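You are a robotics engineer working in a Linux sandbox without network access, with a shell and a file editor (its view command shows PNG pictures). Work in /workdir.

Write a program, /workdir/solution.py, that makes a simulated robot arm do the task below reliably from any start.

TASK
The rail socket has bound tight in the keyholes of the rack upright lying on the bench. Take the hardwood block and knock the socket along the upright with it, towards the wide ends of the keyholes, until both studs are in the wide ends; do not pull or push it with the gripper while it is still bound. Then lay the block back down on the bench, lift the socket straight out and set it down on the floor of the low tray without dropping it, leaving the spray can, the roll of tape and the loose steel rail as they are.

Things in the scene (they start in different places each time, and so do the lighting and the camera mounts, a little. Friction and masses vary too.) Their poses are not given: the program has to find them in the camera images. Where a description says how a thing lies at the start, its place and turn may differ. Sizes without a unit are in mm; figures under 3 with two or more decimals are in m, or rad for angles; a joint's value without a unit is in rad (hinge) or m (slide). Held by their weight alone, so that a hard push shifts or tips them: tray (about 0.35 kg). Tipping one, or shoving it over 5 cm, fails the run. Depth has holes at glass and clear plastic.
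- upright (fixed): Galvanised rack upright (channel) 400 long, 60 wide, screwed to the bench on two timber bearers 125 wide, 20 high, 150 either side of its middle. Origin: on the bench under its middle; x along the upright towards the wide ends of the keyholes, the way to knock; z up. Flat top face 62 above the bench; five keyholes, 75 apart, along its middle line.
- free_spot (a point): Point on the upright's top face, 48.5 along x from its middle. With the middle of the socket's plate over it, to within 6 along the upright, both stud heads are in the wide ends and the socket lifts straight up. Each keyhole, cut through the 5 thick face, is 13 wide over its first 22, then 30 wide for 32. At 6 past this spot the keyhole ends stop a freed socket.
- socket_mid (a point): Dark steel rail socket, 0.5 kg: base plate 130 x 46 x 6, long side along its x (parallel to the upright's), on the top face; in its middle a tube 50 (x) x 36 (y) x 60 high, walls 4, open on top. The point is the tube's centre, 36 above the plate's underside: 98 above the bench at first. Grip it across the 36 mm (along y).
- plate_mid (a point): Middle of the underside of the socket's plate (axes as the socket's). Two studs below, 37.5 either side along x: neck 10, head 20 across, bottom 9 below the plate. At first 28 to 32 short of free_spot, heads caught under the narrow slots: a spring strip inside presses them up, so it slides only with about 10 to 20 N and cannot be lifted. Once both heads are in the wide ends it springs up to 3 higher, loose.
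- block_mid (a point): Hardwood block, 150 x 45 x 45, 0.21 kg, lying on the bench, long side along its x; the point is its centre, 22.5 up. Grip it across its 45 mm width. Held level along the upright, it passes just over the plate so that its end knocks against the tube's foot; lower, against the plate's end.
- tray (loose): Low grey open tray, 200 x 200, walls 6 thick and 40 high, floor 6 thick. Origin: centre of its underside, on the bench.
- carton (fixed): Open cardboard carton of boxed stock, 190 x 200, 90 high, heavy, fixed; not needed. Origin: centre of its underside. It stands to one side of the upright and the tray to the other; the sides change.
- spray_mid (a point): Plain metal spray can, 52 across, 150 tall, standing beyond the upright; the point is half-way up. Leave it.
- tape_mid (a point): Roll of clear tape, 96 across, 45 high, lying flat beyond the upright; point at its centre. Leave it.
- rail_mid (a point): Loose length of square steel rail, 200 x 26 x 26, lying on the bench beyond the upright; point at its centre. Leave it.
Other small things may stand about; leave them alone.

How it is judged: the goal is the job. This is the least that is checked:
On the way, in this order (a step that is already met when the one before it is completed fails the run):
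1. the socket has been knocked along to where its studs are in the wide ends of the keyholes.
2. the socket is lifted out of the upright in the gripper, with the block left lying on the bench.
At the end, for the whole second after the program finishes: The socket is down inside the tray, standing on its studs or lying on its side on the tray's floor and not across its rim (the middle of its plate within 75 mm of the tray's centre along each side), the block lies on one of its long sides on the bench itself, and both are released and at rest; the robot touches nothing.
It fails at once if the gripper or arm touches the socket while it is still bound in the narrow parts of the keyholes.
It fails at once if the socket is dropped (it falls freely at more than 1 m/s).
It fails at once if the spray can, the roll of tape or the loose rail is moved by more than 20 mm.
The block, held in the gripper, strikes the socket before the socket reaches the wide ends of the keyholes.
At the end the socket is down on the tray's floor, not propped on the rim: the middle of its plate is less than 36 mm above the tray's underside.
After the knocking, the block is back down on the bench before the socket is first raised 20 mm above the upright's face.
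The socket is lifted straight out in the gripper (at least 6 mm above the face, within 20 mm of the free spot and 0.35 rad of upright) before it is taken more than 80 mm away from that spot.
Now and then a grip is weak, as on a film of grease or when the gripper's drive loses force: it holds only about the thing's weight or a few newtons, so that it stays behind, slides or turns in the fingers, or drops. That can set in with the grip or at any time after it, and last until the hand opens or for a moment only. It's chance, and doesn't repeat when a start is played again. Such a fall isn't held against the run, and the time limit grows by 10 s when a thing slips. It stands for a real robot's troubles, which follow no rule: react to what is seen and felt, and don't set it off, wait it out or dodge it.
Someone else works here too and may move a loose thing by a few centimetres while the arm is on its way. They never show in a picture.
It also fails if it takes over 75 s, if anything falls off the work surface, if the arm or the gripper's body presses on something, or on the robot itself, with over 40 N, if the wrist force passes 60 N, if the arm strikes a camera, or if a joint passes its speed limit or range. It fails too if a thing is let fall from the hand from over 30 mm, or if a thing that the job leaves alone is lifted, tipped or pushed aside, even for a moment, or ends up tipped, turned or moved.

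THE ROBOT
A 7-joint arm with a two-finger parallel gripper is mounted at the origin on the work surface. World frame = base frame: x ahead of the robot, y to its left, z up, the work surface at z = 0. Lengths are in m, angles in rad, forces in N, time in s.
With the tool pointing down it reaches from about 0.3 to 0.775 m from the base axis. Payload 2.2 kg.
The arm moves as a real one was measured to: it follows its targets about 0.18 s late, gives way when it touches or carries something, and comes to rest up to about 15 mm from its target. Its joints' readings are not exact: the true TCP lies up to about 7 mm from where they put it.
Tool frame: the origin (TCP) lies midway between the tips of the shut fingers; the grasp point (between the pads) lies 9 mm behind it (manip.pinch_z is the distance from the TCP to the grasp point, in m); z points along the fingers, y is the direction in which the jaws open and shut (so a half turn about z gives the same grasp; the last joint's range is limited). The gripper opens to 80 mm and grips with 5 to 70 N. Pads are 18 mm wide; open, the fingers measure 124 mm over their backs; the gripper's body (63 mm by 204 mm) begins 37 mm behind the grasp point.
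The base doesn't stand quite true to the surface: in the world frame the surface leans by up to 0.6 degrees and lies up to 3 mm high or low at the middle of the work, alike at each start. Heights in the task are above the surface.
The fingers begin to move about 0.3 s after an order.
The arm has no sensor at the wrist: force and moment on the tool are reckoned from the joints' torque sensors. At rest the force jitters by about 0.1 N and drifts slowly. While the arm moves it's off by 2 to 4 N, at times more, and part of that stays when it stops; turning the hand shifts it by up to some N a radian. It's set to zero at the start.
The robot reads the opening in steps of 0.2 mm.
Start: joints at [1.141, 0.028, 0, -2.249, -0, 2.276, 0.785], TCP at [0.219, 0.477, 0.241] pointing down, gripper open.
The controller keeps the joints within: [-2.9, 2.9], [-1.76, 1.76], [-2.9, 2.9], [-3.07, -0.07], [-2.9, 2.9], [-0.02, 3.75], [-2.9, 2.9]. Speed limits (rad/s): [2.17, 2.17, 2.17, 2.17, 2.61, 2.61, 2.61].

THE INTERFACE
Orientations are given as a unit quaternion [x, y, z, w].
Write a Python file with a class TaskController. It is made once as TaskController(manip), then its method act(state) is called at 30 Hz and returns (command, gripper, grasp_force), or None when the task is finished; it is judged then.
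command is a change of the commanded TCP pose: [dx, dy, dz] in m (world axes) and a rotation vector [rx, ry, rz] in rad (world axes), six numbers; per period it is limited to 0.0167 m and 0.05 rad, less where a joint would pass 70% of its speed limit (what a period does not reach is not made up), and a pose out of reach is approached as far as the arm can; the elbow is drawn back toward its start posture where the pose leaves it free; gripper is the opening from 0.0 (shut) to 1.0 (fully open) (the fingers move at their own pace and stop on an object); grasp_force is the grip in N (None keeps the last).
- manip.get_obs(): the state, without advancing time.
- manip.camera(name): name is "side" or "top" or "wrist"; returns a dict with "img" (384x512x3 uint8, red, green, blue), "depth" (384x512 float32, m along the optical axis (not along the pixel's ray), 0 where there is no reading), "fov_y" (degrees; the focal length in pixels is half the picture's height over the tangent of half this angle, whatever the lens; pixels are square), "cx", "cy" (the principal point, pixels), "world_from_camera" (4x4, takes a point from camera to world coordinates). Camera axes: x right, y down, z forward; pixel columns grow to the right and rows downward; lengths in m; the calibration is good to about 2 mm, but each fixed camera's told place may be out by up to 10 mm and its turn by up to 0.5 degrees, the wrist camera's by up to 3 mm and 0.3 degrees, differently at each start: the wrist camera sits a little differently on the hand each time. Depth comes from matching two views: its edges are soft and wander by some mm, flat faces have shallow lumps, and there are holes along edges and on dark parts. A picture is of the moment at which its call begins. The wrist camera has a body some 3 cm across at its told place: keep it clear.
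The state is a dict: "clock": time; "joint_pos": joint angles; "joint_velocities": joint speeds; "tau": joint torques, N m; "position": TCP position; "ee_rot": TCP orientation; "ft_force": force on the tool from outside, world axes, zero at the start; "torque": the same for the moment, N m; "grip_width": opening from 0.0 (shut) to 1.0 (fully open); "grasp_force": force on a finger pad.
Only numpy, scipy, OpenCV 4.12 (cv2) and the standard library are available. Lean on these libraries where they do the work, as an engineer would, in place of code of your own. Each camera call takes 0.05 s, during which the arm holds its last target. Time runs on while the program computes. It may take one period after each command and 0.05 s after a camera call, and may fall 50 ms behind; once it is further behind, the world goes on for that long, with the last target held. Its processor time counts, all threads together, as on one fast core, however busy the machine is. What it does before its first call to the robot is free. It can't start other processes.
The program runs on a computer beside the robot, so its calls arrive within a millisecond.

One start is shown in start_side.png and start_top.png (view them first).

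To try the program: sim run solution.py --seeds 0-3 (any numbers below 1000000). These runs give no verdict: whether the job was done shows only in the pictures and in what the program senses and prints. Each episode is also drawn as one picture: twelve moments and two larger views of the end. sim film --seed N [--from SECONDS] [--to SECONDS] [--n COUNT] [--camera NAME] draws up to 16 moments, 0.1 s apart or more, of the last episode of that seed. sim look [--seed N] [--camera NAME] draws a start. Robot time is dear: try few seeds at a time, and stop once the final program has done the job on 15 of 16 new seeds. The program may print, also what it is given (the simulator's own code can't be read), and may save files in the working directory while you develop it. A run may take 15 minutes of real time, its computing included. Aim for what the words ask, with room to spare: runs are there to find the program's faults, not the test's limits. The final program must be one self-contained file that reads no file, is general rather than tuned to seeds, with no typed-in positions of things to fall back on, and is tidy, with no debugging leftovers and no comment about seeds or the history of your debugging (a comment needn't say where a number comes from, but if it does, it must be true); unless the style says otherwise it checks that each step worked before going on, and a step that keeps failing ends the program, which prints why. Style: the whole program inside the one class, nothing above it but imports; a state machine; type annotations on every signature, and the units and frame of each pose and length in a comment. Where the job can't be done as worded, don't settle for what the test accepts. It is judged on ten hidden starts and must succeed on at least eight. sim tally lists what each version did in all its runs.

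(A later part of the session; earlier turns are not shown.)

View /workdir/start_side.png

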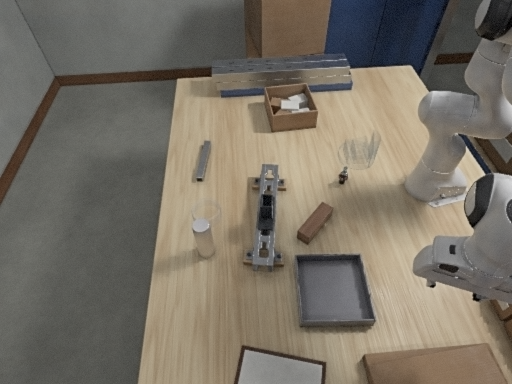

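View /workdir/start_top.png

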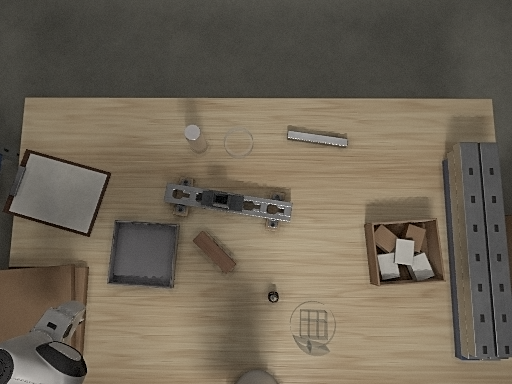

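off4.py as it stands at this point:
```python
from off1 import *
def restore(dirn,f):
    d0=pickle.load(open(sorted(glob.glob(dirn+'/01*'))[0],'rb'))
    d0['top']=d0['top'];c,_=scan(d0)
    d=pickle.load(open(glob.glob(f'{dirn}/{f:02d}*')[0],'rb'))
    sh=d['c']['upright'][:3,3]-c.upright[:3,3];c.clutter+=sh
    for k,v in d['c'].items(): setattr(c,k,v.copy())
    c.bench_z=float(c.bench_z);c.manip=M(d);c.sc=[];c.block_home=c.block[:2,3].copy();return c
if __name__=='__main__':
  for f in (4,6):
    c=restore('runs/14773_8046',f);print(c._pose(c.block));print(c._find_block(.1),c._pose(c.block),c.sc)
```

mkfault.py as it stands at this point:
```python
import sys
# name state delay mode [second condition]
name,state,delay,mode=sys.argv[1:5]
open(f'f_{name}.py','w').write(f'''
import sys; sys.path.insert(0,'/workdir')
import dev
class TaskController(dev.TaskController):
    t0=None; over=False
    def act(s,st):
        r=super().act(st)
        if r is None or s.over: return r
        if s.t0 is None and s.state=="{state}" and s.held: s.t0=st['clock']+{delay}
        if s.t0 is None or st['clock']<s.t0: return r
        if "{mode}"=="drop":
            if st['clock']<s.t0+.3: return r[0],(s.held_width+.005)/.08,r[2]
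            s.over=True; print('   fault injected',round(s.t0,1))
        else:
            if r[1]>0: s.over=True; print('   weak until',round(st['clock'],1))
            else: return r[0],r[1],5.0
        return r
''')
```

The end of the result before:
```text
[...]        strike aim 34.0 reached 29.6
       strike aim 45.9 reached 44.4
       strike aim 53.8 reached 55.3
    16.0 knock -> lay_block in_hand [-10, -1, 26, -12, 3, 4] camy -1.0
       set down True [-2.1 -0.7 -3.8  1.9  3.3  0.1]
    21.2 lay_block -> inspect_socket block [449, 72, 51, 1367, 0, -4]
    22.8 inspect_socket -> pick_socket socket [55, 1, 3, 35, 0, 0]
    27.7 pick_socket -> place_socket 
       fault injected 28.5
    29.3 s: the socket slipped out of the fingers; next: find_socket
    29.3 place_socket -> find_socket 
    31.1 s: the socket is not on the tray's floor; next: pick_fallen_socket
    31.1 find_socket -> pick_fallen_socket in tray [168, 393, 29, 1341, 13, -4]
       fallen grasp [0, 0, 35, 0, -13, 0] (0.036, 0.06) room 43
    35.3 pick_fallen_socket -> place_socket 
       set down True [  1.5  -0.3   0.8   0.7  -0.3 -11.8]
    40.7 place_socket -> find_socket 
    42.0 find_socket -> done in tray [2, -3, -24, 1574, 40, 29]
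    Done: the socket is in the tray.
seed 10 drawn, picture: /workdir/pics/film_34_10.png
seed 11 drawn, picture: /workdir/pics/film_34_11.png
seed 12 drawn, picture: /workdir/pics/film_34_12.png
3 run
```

```bash
cd /workdir; OMP_NUM_THREADS=1 python3 -c "
from off4 import *
D='runs/15591_28662';f=int(sorted(glob.glob(D+'/*find*'))[-1].split('/')[-1][:2]);c=restore(D,f);c.goal[3]=1.5
g=c._plan_fallen_grasp();print(c._pose(np.linalg.inv(c.socket)@g[0]),g[1:],c._clearance(g[0],c._obstacles(c.socket[:2,3],.2,'socket'),c._hand_columns(g[2])))"
python3 mkfault.py c knock 3.0 weak; python3 mkfault.py d lay_block 0.75 drop; sim run f_c.py --seeds 13; sim run f_d.py --seeds 14-16
```

```text
[ 0.     0.001  0.026  4.712 -1.464  3.142] (0.05, 0.07400000000000001) -4.4262017139706095e-05
seed 13: ran (38.0 s, 0.13 s of it while the program computed)
  peaks (forces smoothed over 0.04 s; joint_speed as a share of its limit): {'wrist_N': 7.82, 'joint_speed': 0.62}; upsets: ['block was moved 32 mm at 1.9 s']
  printed:
    /workdir/runs/15752_8008
    0.0 scan -> inspect_socket 
    3.0 inspect_socket -> pick_block socket [16, 0, 0, 0, 0, 0]
       grasp [8, 0, -28, 0, 0, 0] room 23
    9.7 pick_block -> knock in_hand [-5, -2, 24, -12, -5, 5] camy -2.0
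       strike aim 32.0 reached 30.8
       strike aim 44.9 reached 43.4
       strike aim 53.1 reached 54.9
    17.0 knock -> lay_block in_hand [-6, -2, 24, -12, 23, 1] camy -2.0
       weak until 21.0
       set down True [-1.8 -0.2 -7.6  0.5  1.  -4.1]
    22.2 lay_block -> inspect_socket block [442, 22, 52, 1419, -1, -9]
    24.1 inspect_socket -> pick_socket socket [53, 2, 3, 23, 0, 0]
    28.9 pick_socket -> place_socket 
       set down True [ 1.6 -0.8 -0.1  4.4  0.7 -8.8]
    35.3 place_socket -> find_socket 
    36.6 find_socket -> done in tray [5, -1, -24, 1536, 39, 8]
    Done: the socket is in the tray.
seed 13 drawn, picture: /workdir/pics/film_35_13.png
1 run
seed 14: ran (42.28 s, 0.14 s of it while the program computed)
  peaks (forces smoothed over 0.04 s; joint_speed as a share of its limit): {'wrist_N': 6.0, 'joint_speed': 0.59}
  printed:
    /workdir/runs/15780_9402
    0.0 scan -> inspect_socket 
    3.4 inspect_socket -> pick_block socket [19, 0, 0, 0, 0, 0]
       grasp [8, 0, -28, 0, 0, 0] room 64
    10.1 pick_block -> knock in_hand [-7, -2, 25, 0, -4, 6] camy -1.9
       strike aim 35.0 reached 31.2
       strike aim 47.1 reached 44.5
       strike aim 54.5 reached 54.0
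    17.6 knock -> lay_block in_hand [-7, -2, 25, 0, -3, 3] camy -1.9
       fault injected 18.3
    19.1 s: the block slipped out of the fingers; next: pick_block
    19.1 lay_block -> pick_block block [588, -63, 49, 1817, 0, 0]
    19.8 pick_block -> inspect_socket in_hand [-7, -2, 25, 0, -3, 3] camy -1.9
    21.0 inspect_socket -> pick_socket socket [54, -1, 3, 23, 0, 0]
       set down True [ -0.7  -0.5 -14.7   1.7   0.2   2. ]
    28.0 s: the grip on the socket did not hold; next: inspect_socket
    28.0 pick_socket -> inspect_socket 
    29.2 inspect_socket -> pick_socket socket [54, 1, 3, 23, 0, 0]
    34.2 pick_socket -> place_socket 
       set down True [  2.    0.6  -0.2  -0.4   0.4 -10.8]
    39.6 place_socket -> find_socket 
    40.9 find_socket -> done in tray [3, -6, -24, 28, -2, 3]
    Done: the socket is in the tray.
seed 15: ran (31.42 s, 0.12 s of it while the program computed)
  peaks (forces smoothed over 0.04 s; joint_speed as a share of its limit): {'wrist_N': 5.17, 'joint_speed': 0.56}
  printed:
    /workdir/runs/15780_9399
    0.0 scan -> inspect_socket 
    2.9 inspect_socket -> pick_block socket [18, -1, 0, 0, 0, 0]
       grasp [8, 0, -28, 0, 0, 0] room 25
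    9.0 pick_block -> knock in_hand [-10, 1, 25, 12, 2, 4] camy 1.1
       strike aim 34.0 reached 30.7
       strike aim 46.2 reached 45.4
       strike aim 53.1 reached 54.5
    16.0 knock -> lay_block in_hand [-9, 1, 25, 12, 3, 6] camy 1.1
       fault injected 16.7
    17.6 s: the block slipped out of the fingers; next: pick_block
    17.6 lay_block -> pick_block block [444, 44, 51, 1327, 0, 0]
    17.8 pick_block -> inspect_socket in_hand [-9, 1, 25, 12, 3, 6] camy 1.1
    19.0 inspect_socket -> pick_socket socket [54, 1, 3, 12, 0, 0]
    23.6 pick_socket -> place_socket 
       set down True [  1.4   1.2  -0.  -12.   -1.1  -5.4]
    28.7 place_socket -> find_socket 
    30.0 find_socket -> done in tray [4, 2, -24, 1503, 4, -1]
    Done: the socket is in the tray.
seed 16: ran (41.25 s, 0.13 s of it while the program computed)
  peaks (forces smoothed over 0.04 s; joint_speed as a share of its limit): {'wrist_N': 5.99, 'joint_speed': 0.54}; upsets: ['block was moved 20 mm at 2.0 s']
  printed:
    /workdir/runs/15780_9400
    0.0 scan -> inspect_socket 
    3.1 inspect_socket -> pick_block socket [19, -1, 0, -12, 0, 0]
       grasp [8, 0, -28, 0, 0, 0] room 47
    9.9 pick_block -> knock in_hand [-2, 0, 26, -12, -7, -2] camy -0.0
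       strike aim 35.0 reached 30.9
       strike aim 47.0 reached 45.2
       strike aim 53.9 reached 55.5
    17.3 knock -> lay_block in_hand [-2, 0, 26, 12, -4, 2] camy -0.0
       fault injected 18.0
    18.8 s: the block slipped out of the fingers; next: pick_block
    18.8 lay_block -> pick_block block [494, -10, 49, 1514, 0, 0]
    19.1 pick_block -> inspect_socket in_hand [-2, 0, 26, 12, -4, 2] camy -0.0
    20.4 inspect_socket -> pick_socket socket [55, 0, 3, 47, 0, 0]
       set down True [  0.6  -0.6 -14.8   0.9  -0.3  -4.4]
    27.0 s: the grip on the socket did not hold; next: inspect_socket
    27.0 pick_socket -> inspect_socket 
    28.1 inspect_socket -> pick_socket socket [54, -1, 3, 58, 0, 0]
    33.1 pick_socket -> place_socket 
       set down True [  3.1  -1.9  -2.8   0.2   5.3 -11.7]
    38.6 place_socket -> find_socket 
    39.8 find_socket -> done in tray [5, 0, -24, 1518, 23, -26]
    Done: the socket is in the tray.
seed 14 drawn, picture: /workdir/pics/film_38_14.png
seed 15 drawn, picture: /workdir/pics/film_38_15.png
seed 16 drawn, picture: /workdir/pics/film_38_16.png
3 run
```

```bash
cd /workdir; python3 plot.py runs/15780_9402 22 36; cp plot.png p1.png; python3 plot.py runs/15780_9400 21 35;  python3 -c "
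import cv2,numpy as np;cv2.imwrite('plot.png',np.vstack([cv2.imread('p1.png')[660:1220],cv2.imread('plot.png')[660:1220]]))"
```

View /workdir/plot.png

View /workdir/pics/film_38_15.png

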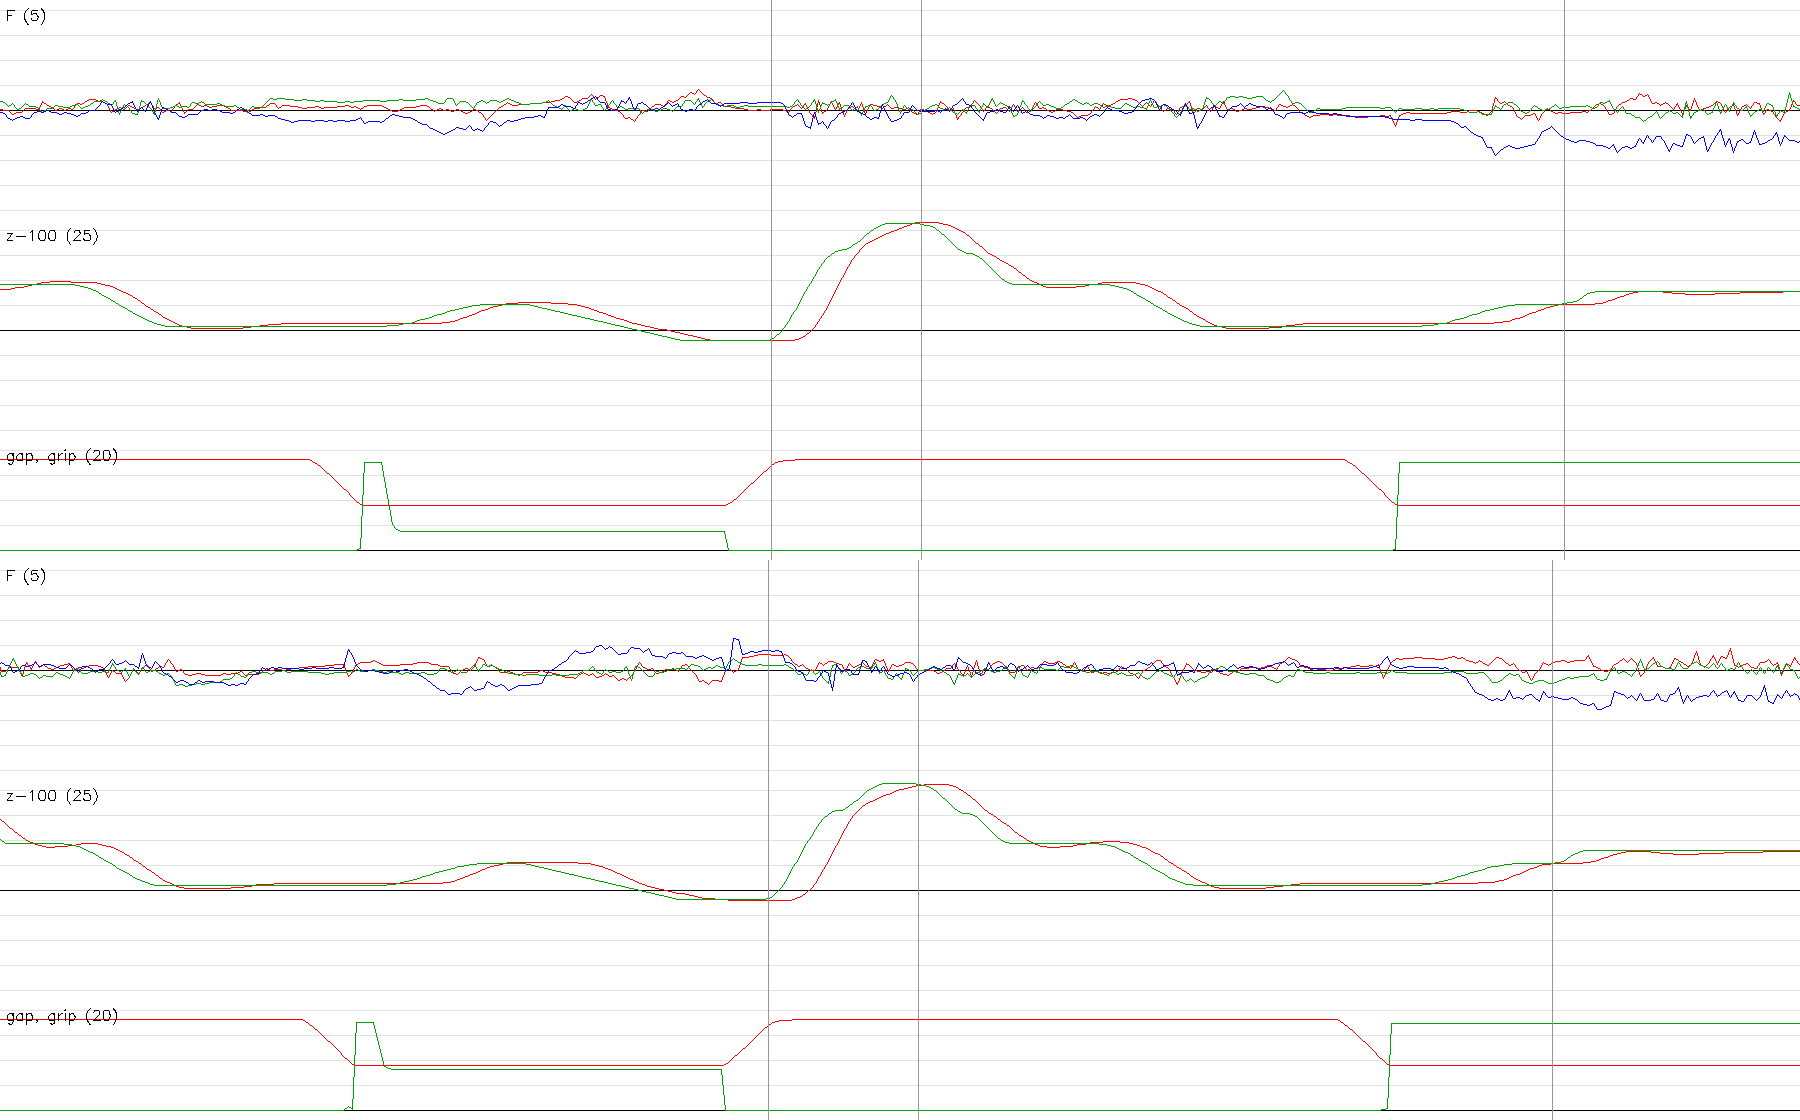

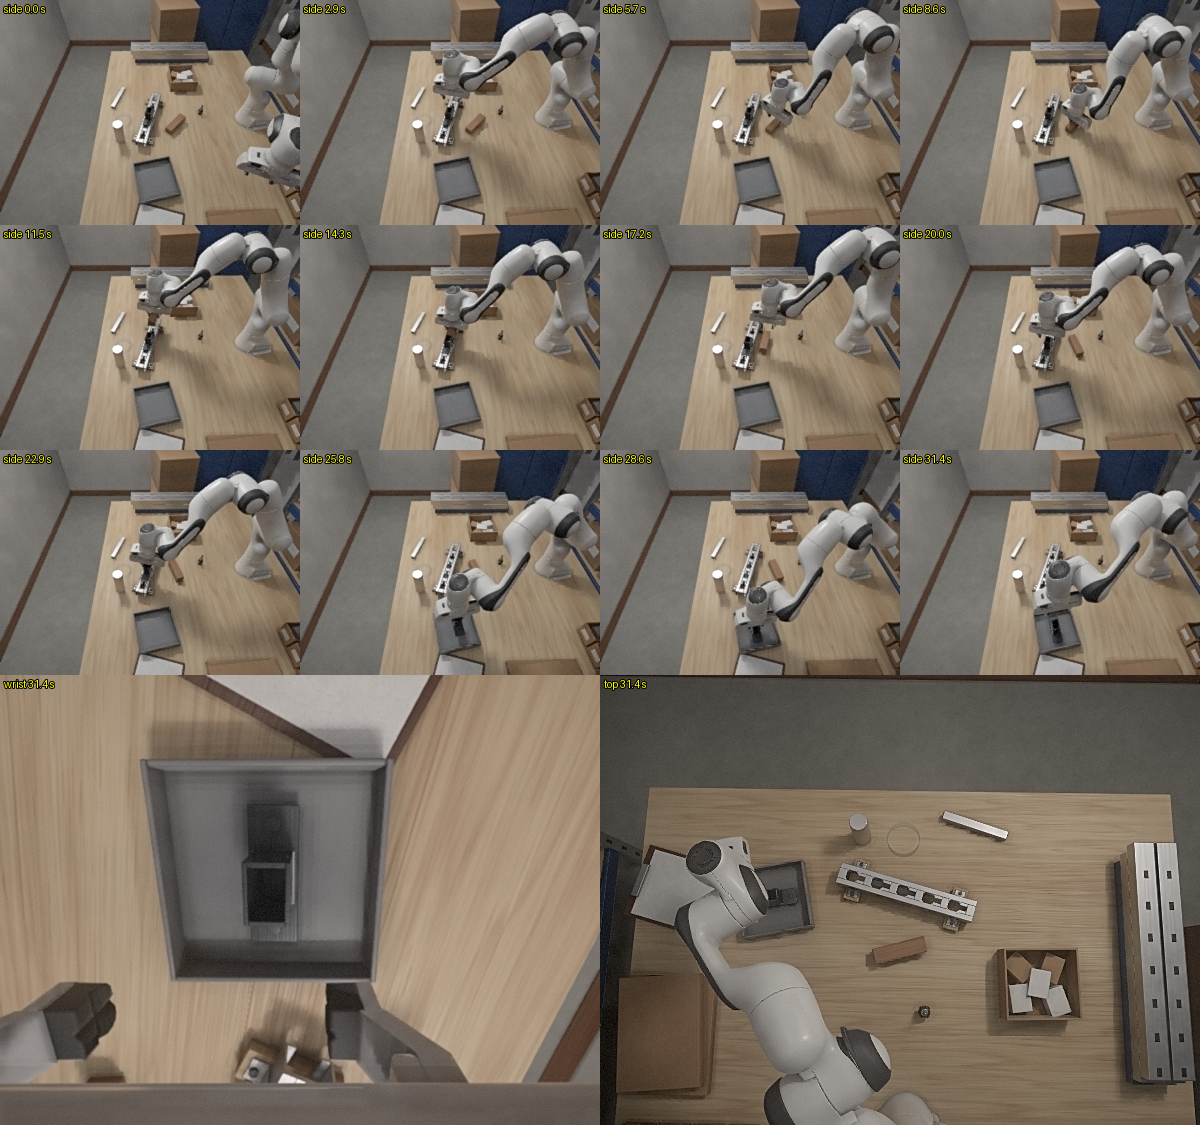

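```bash
cd /workdir; export OMP_NUM_THREADS=1 OPENBLAS_NUM_THREADS=1; cat > off7.py <<'E'
from off4 import *
import os
for D in sorted(glob.glob('runs/*')):
    out=[]
    fs=sorted(glob.glob(D+'/[0-9]*'))
    def g(p,k=0):
        x=[f for f in fs if p in f]; return int(x[k].split('/')[-1][:2]) if x else None
    c=restore(D,g('pick_block'));ok=c._find_block(.2);v=c._look();Q=c._local(c.block,v['points']);m=(abs(Q[...,0])<.07)&(abs(Q[...,1])<.02)&(abs(Q[...,2])<.004);r=v['colour'][m].astype(float);out+=['blk',c.sc[-1],np.percentile(r[:,0]/r[:,1],[5,50]).round(2)]
    for k in (0,-1):
        c=restore(D,g('inspect',k));v=c._look();u=c._locate(v,c.upright,c.UPRIGHT_FACE,.033,.04);rim=c._locate(v,u@c._frame(.036,0,.066),c.TUBE_RIM,.03,.1);out+=['up',c.sc[-3],c.sc[-1]]
    Q=c._local(rim,v['points']);m=(abs(Q[...,0])<.065)&(abs(Q[...,1])<.02)&(Q[...,2]>-.062);r=v['colour'][m].astype(float)+1e-3;out+=[np.percentile(r[:,0]/r[:,1],[50,90]).round(2)]
    if g('knock'):
        c=restore(D,g('knock',-1));c._find_held_block();out+=['held',c.sc[-1:]]
    if g('place'):
        c=restore(D,g('place'));v=c._look();c._find_tray(v);Q=c._local(c.tray,v['points']);m=(abs(Q[...,:2]).max(-1)<.1)&(Q[...,2]>-.02)&(Q[...,2]<.003);r=v['colour'][m].astype(float)+1e-3;out+=['tray',c.sc[-1],np.percentile(r[:,0]/r[:,1],[50,90]).round(2)]
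    print(D[5:],*out)
E
python3 off7.py
```

```text
14746_6570 blk 0.94 [1.34 1.37] up 0.91 0.83 up 0.92 0.85 [1.08 1.13] held [0.96] tray 0.77 [1.04 1.08]
14773_8046 blk 0.93 [1.29 1.34] up 0.9 0.81 up 0.9 0.81 [1.06 1.12]
15001_10084 blk 0.94 [1.29 1.34] up 0.9 0.83 up 0.9 0.86 [1.07 1.13] held [0.95] tray 0.75 [1.02 1.05]
15143_12871 blk 0.93 [1.33 1.36] up 0.91 0.86 up 0.92 0.85 [1.05 1.1 ] held [0.89] tray 0.79 [1.04 1.06]
15219_15166 blk 0.94 [1.28 1.32] up 0.91 0.83 up 0.91 0.84 [1.05 1.11] held [0.96] tray 0.8 [1.05 1.07]
15219_15168 blk 0.92 [1.3  1.33] up 0.91 0.75 up 0.9 0.83 [1.1  1.13] held [0.96] tray 0.73 [1.05 1.07]
15219_15170 blk 0.93 [1.29 1.33] up 0.91 0.83 up 0.91 0.85 [1.09 1.17] held [0.91] tray 0.79 [1.02 1.05]
15219_15171 blk 0.93 [1.3  1.33] up 0.91 0.81 up 0.92 0.86 [1.06 1.13] held [0.96] tray 0.77 [1.03 1.06]
15250_20877 blk 0.94 [1.17 1.3 ] up 0.91 0.82 up 0.91 0.85 [1.1  1.16] held [0.9] tray 0.74 [1.05 1.1 ]
15250_20878 blk 0.94 [1.33 1.36] up 0.91 0.85 up 0.91 0.84 [1.07 1.12] held [0.95] tray 0.73 [1.04 1.06]
15387_23972 blk 0.94 [1.26 1.33] up 0.92 0.84 up 0.92 0.84 [1.04 1.12] held [0.84] tray 0.82 [0.99 1.02]
15427_25667 blk 0.94 [1.27 1.31] up 0.92 0.84 up 0.91 0.86 [1.03 1.12] held [0.96]
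15591_28660 blk 0.95 [1.3  1.32] up 0.92 0.85 up 0.92 0.84 [1.07 1.14] held [0.95] tray 0.86 [1.05 1.07]
15591_28661 blk 0.94 [1.27 1.31] up 0.92 0.84 up 0.91 0.85 [1.03 1.12] held [0.97]
15591_28662 blk 0.93 [1.31 1.34] up 0.91 0.82 up 0.91 0.86 [1.05 1.13] held [0.87]
15703_2290 blk 0.94 [1.31 1.34] up 0.91 0.83 up 0.91 0.86 [1.05 1.13] held [0.89] tray 0.83 [1.05 1.07]
15703_2291 blk 0.94 [1.32 1.36] up 0.92 0.79 up 0.92 0.86 [1.08 1.13] held [0.81] tray 0.85 [1.02 1.03]
15703_2292 blk 0.94 [1.33 1.37] up 0.91 0.83 up 0.91 0.87 [1.05 1.13] held [0.96] tray 0.83 [0.99 1.03]
15752_8008 blk 0.93 [1.31 1.34] up 0.9 0.86 up 0.9 0.84 [1.07 1.19] held [0.95] tray 0.69 [1.07 1.11]
15780_9399 blk 0.93 [1.3  1.32] up 0.9 0.81 up 0.91 0.86 [1.09 1.15] held [0.95] tray 0.79 [1.05 1.08]
15780_9400 blk 0.94 [1.29 1.33] up 0.92 0.83 up 0.92 0.84 [1.07 1.13] held [0.96] tray 0.87 [1.01 1.04]
15780_9402 blk 0.94 [1.28 1.31] up 0.91 0.82 up 0.91 0.82 [1.09 1.15] held [0.96] tray 0.78 [1.03 1.07]
```

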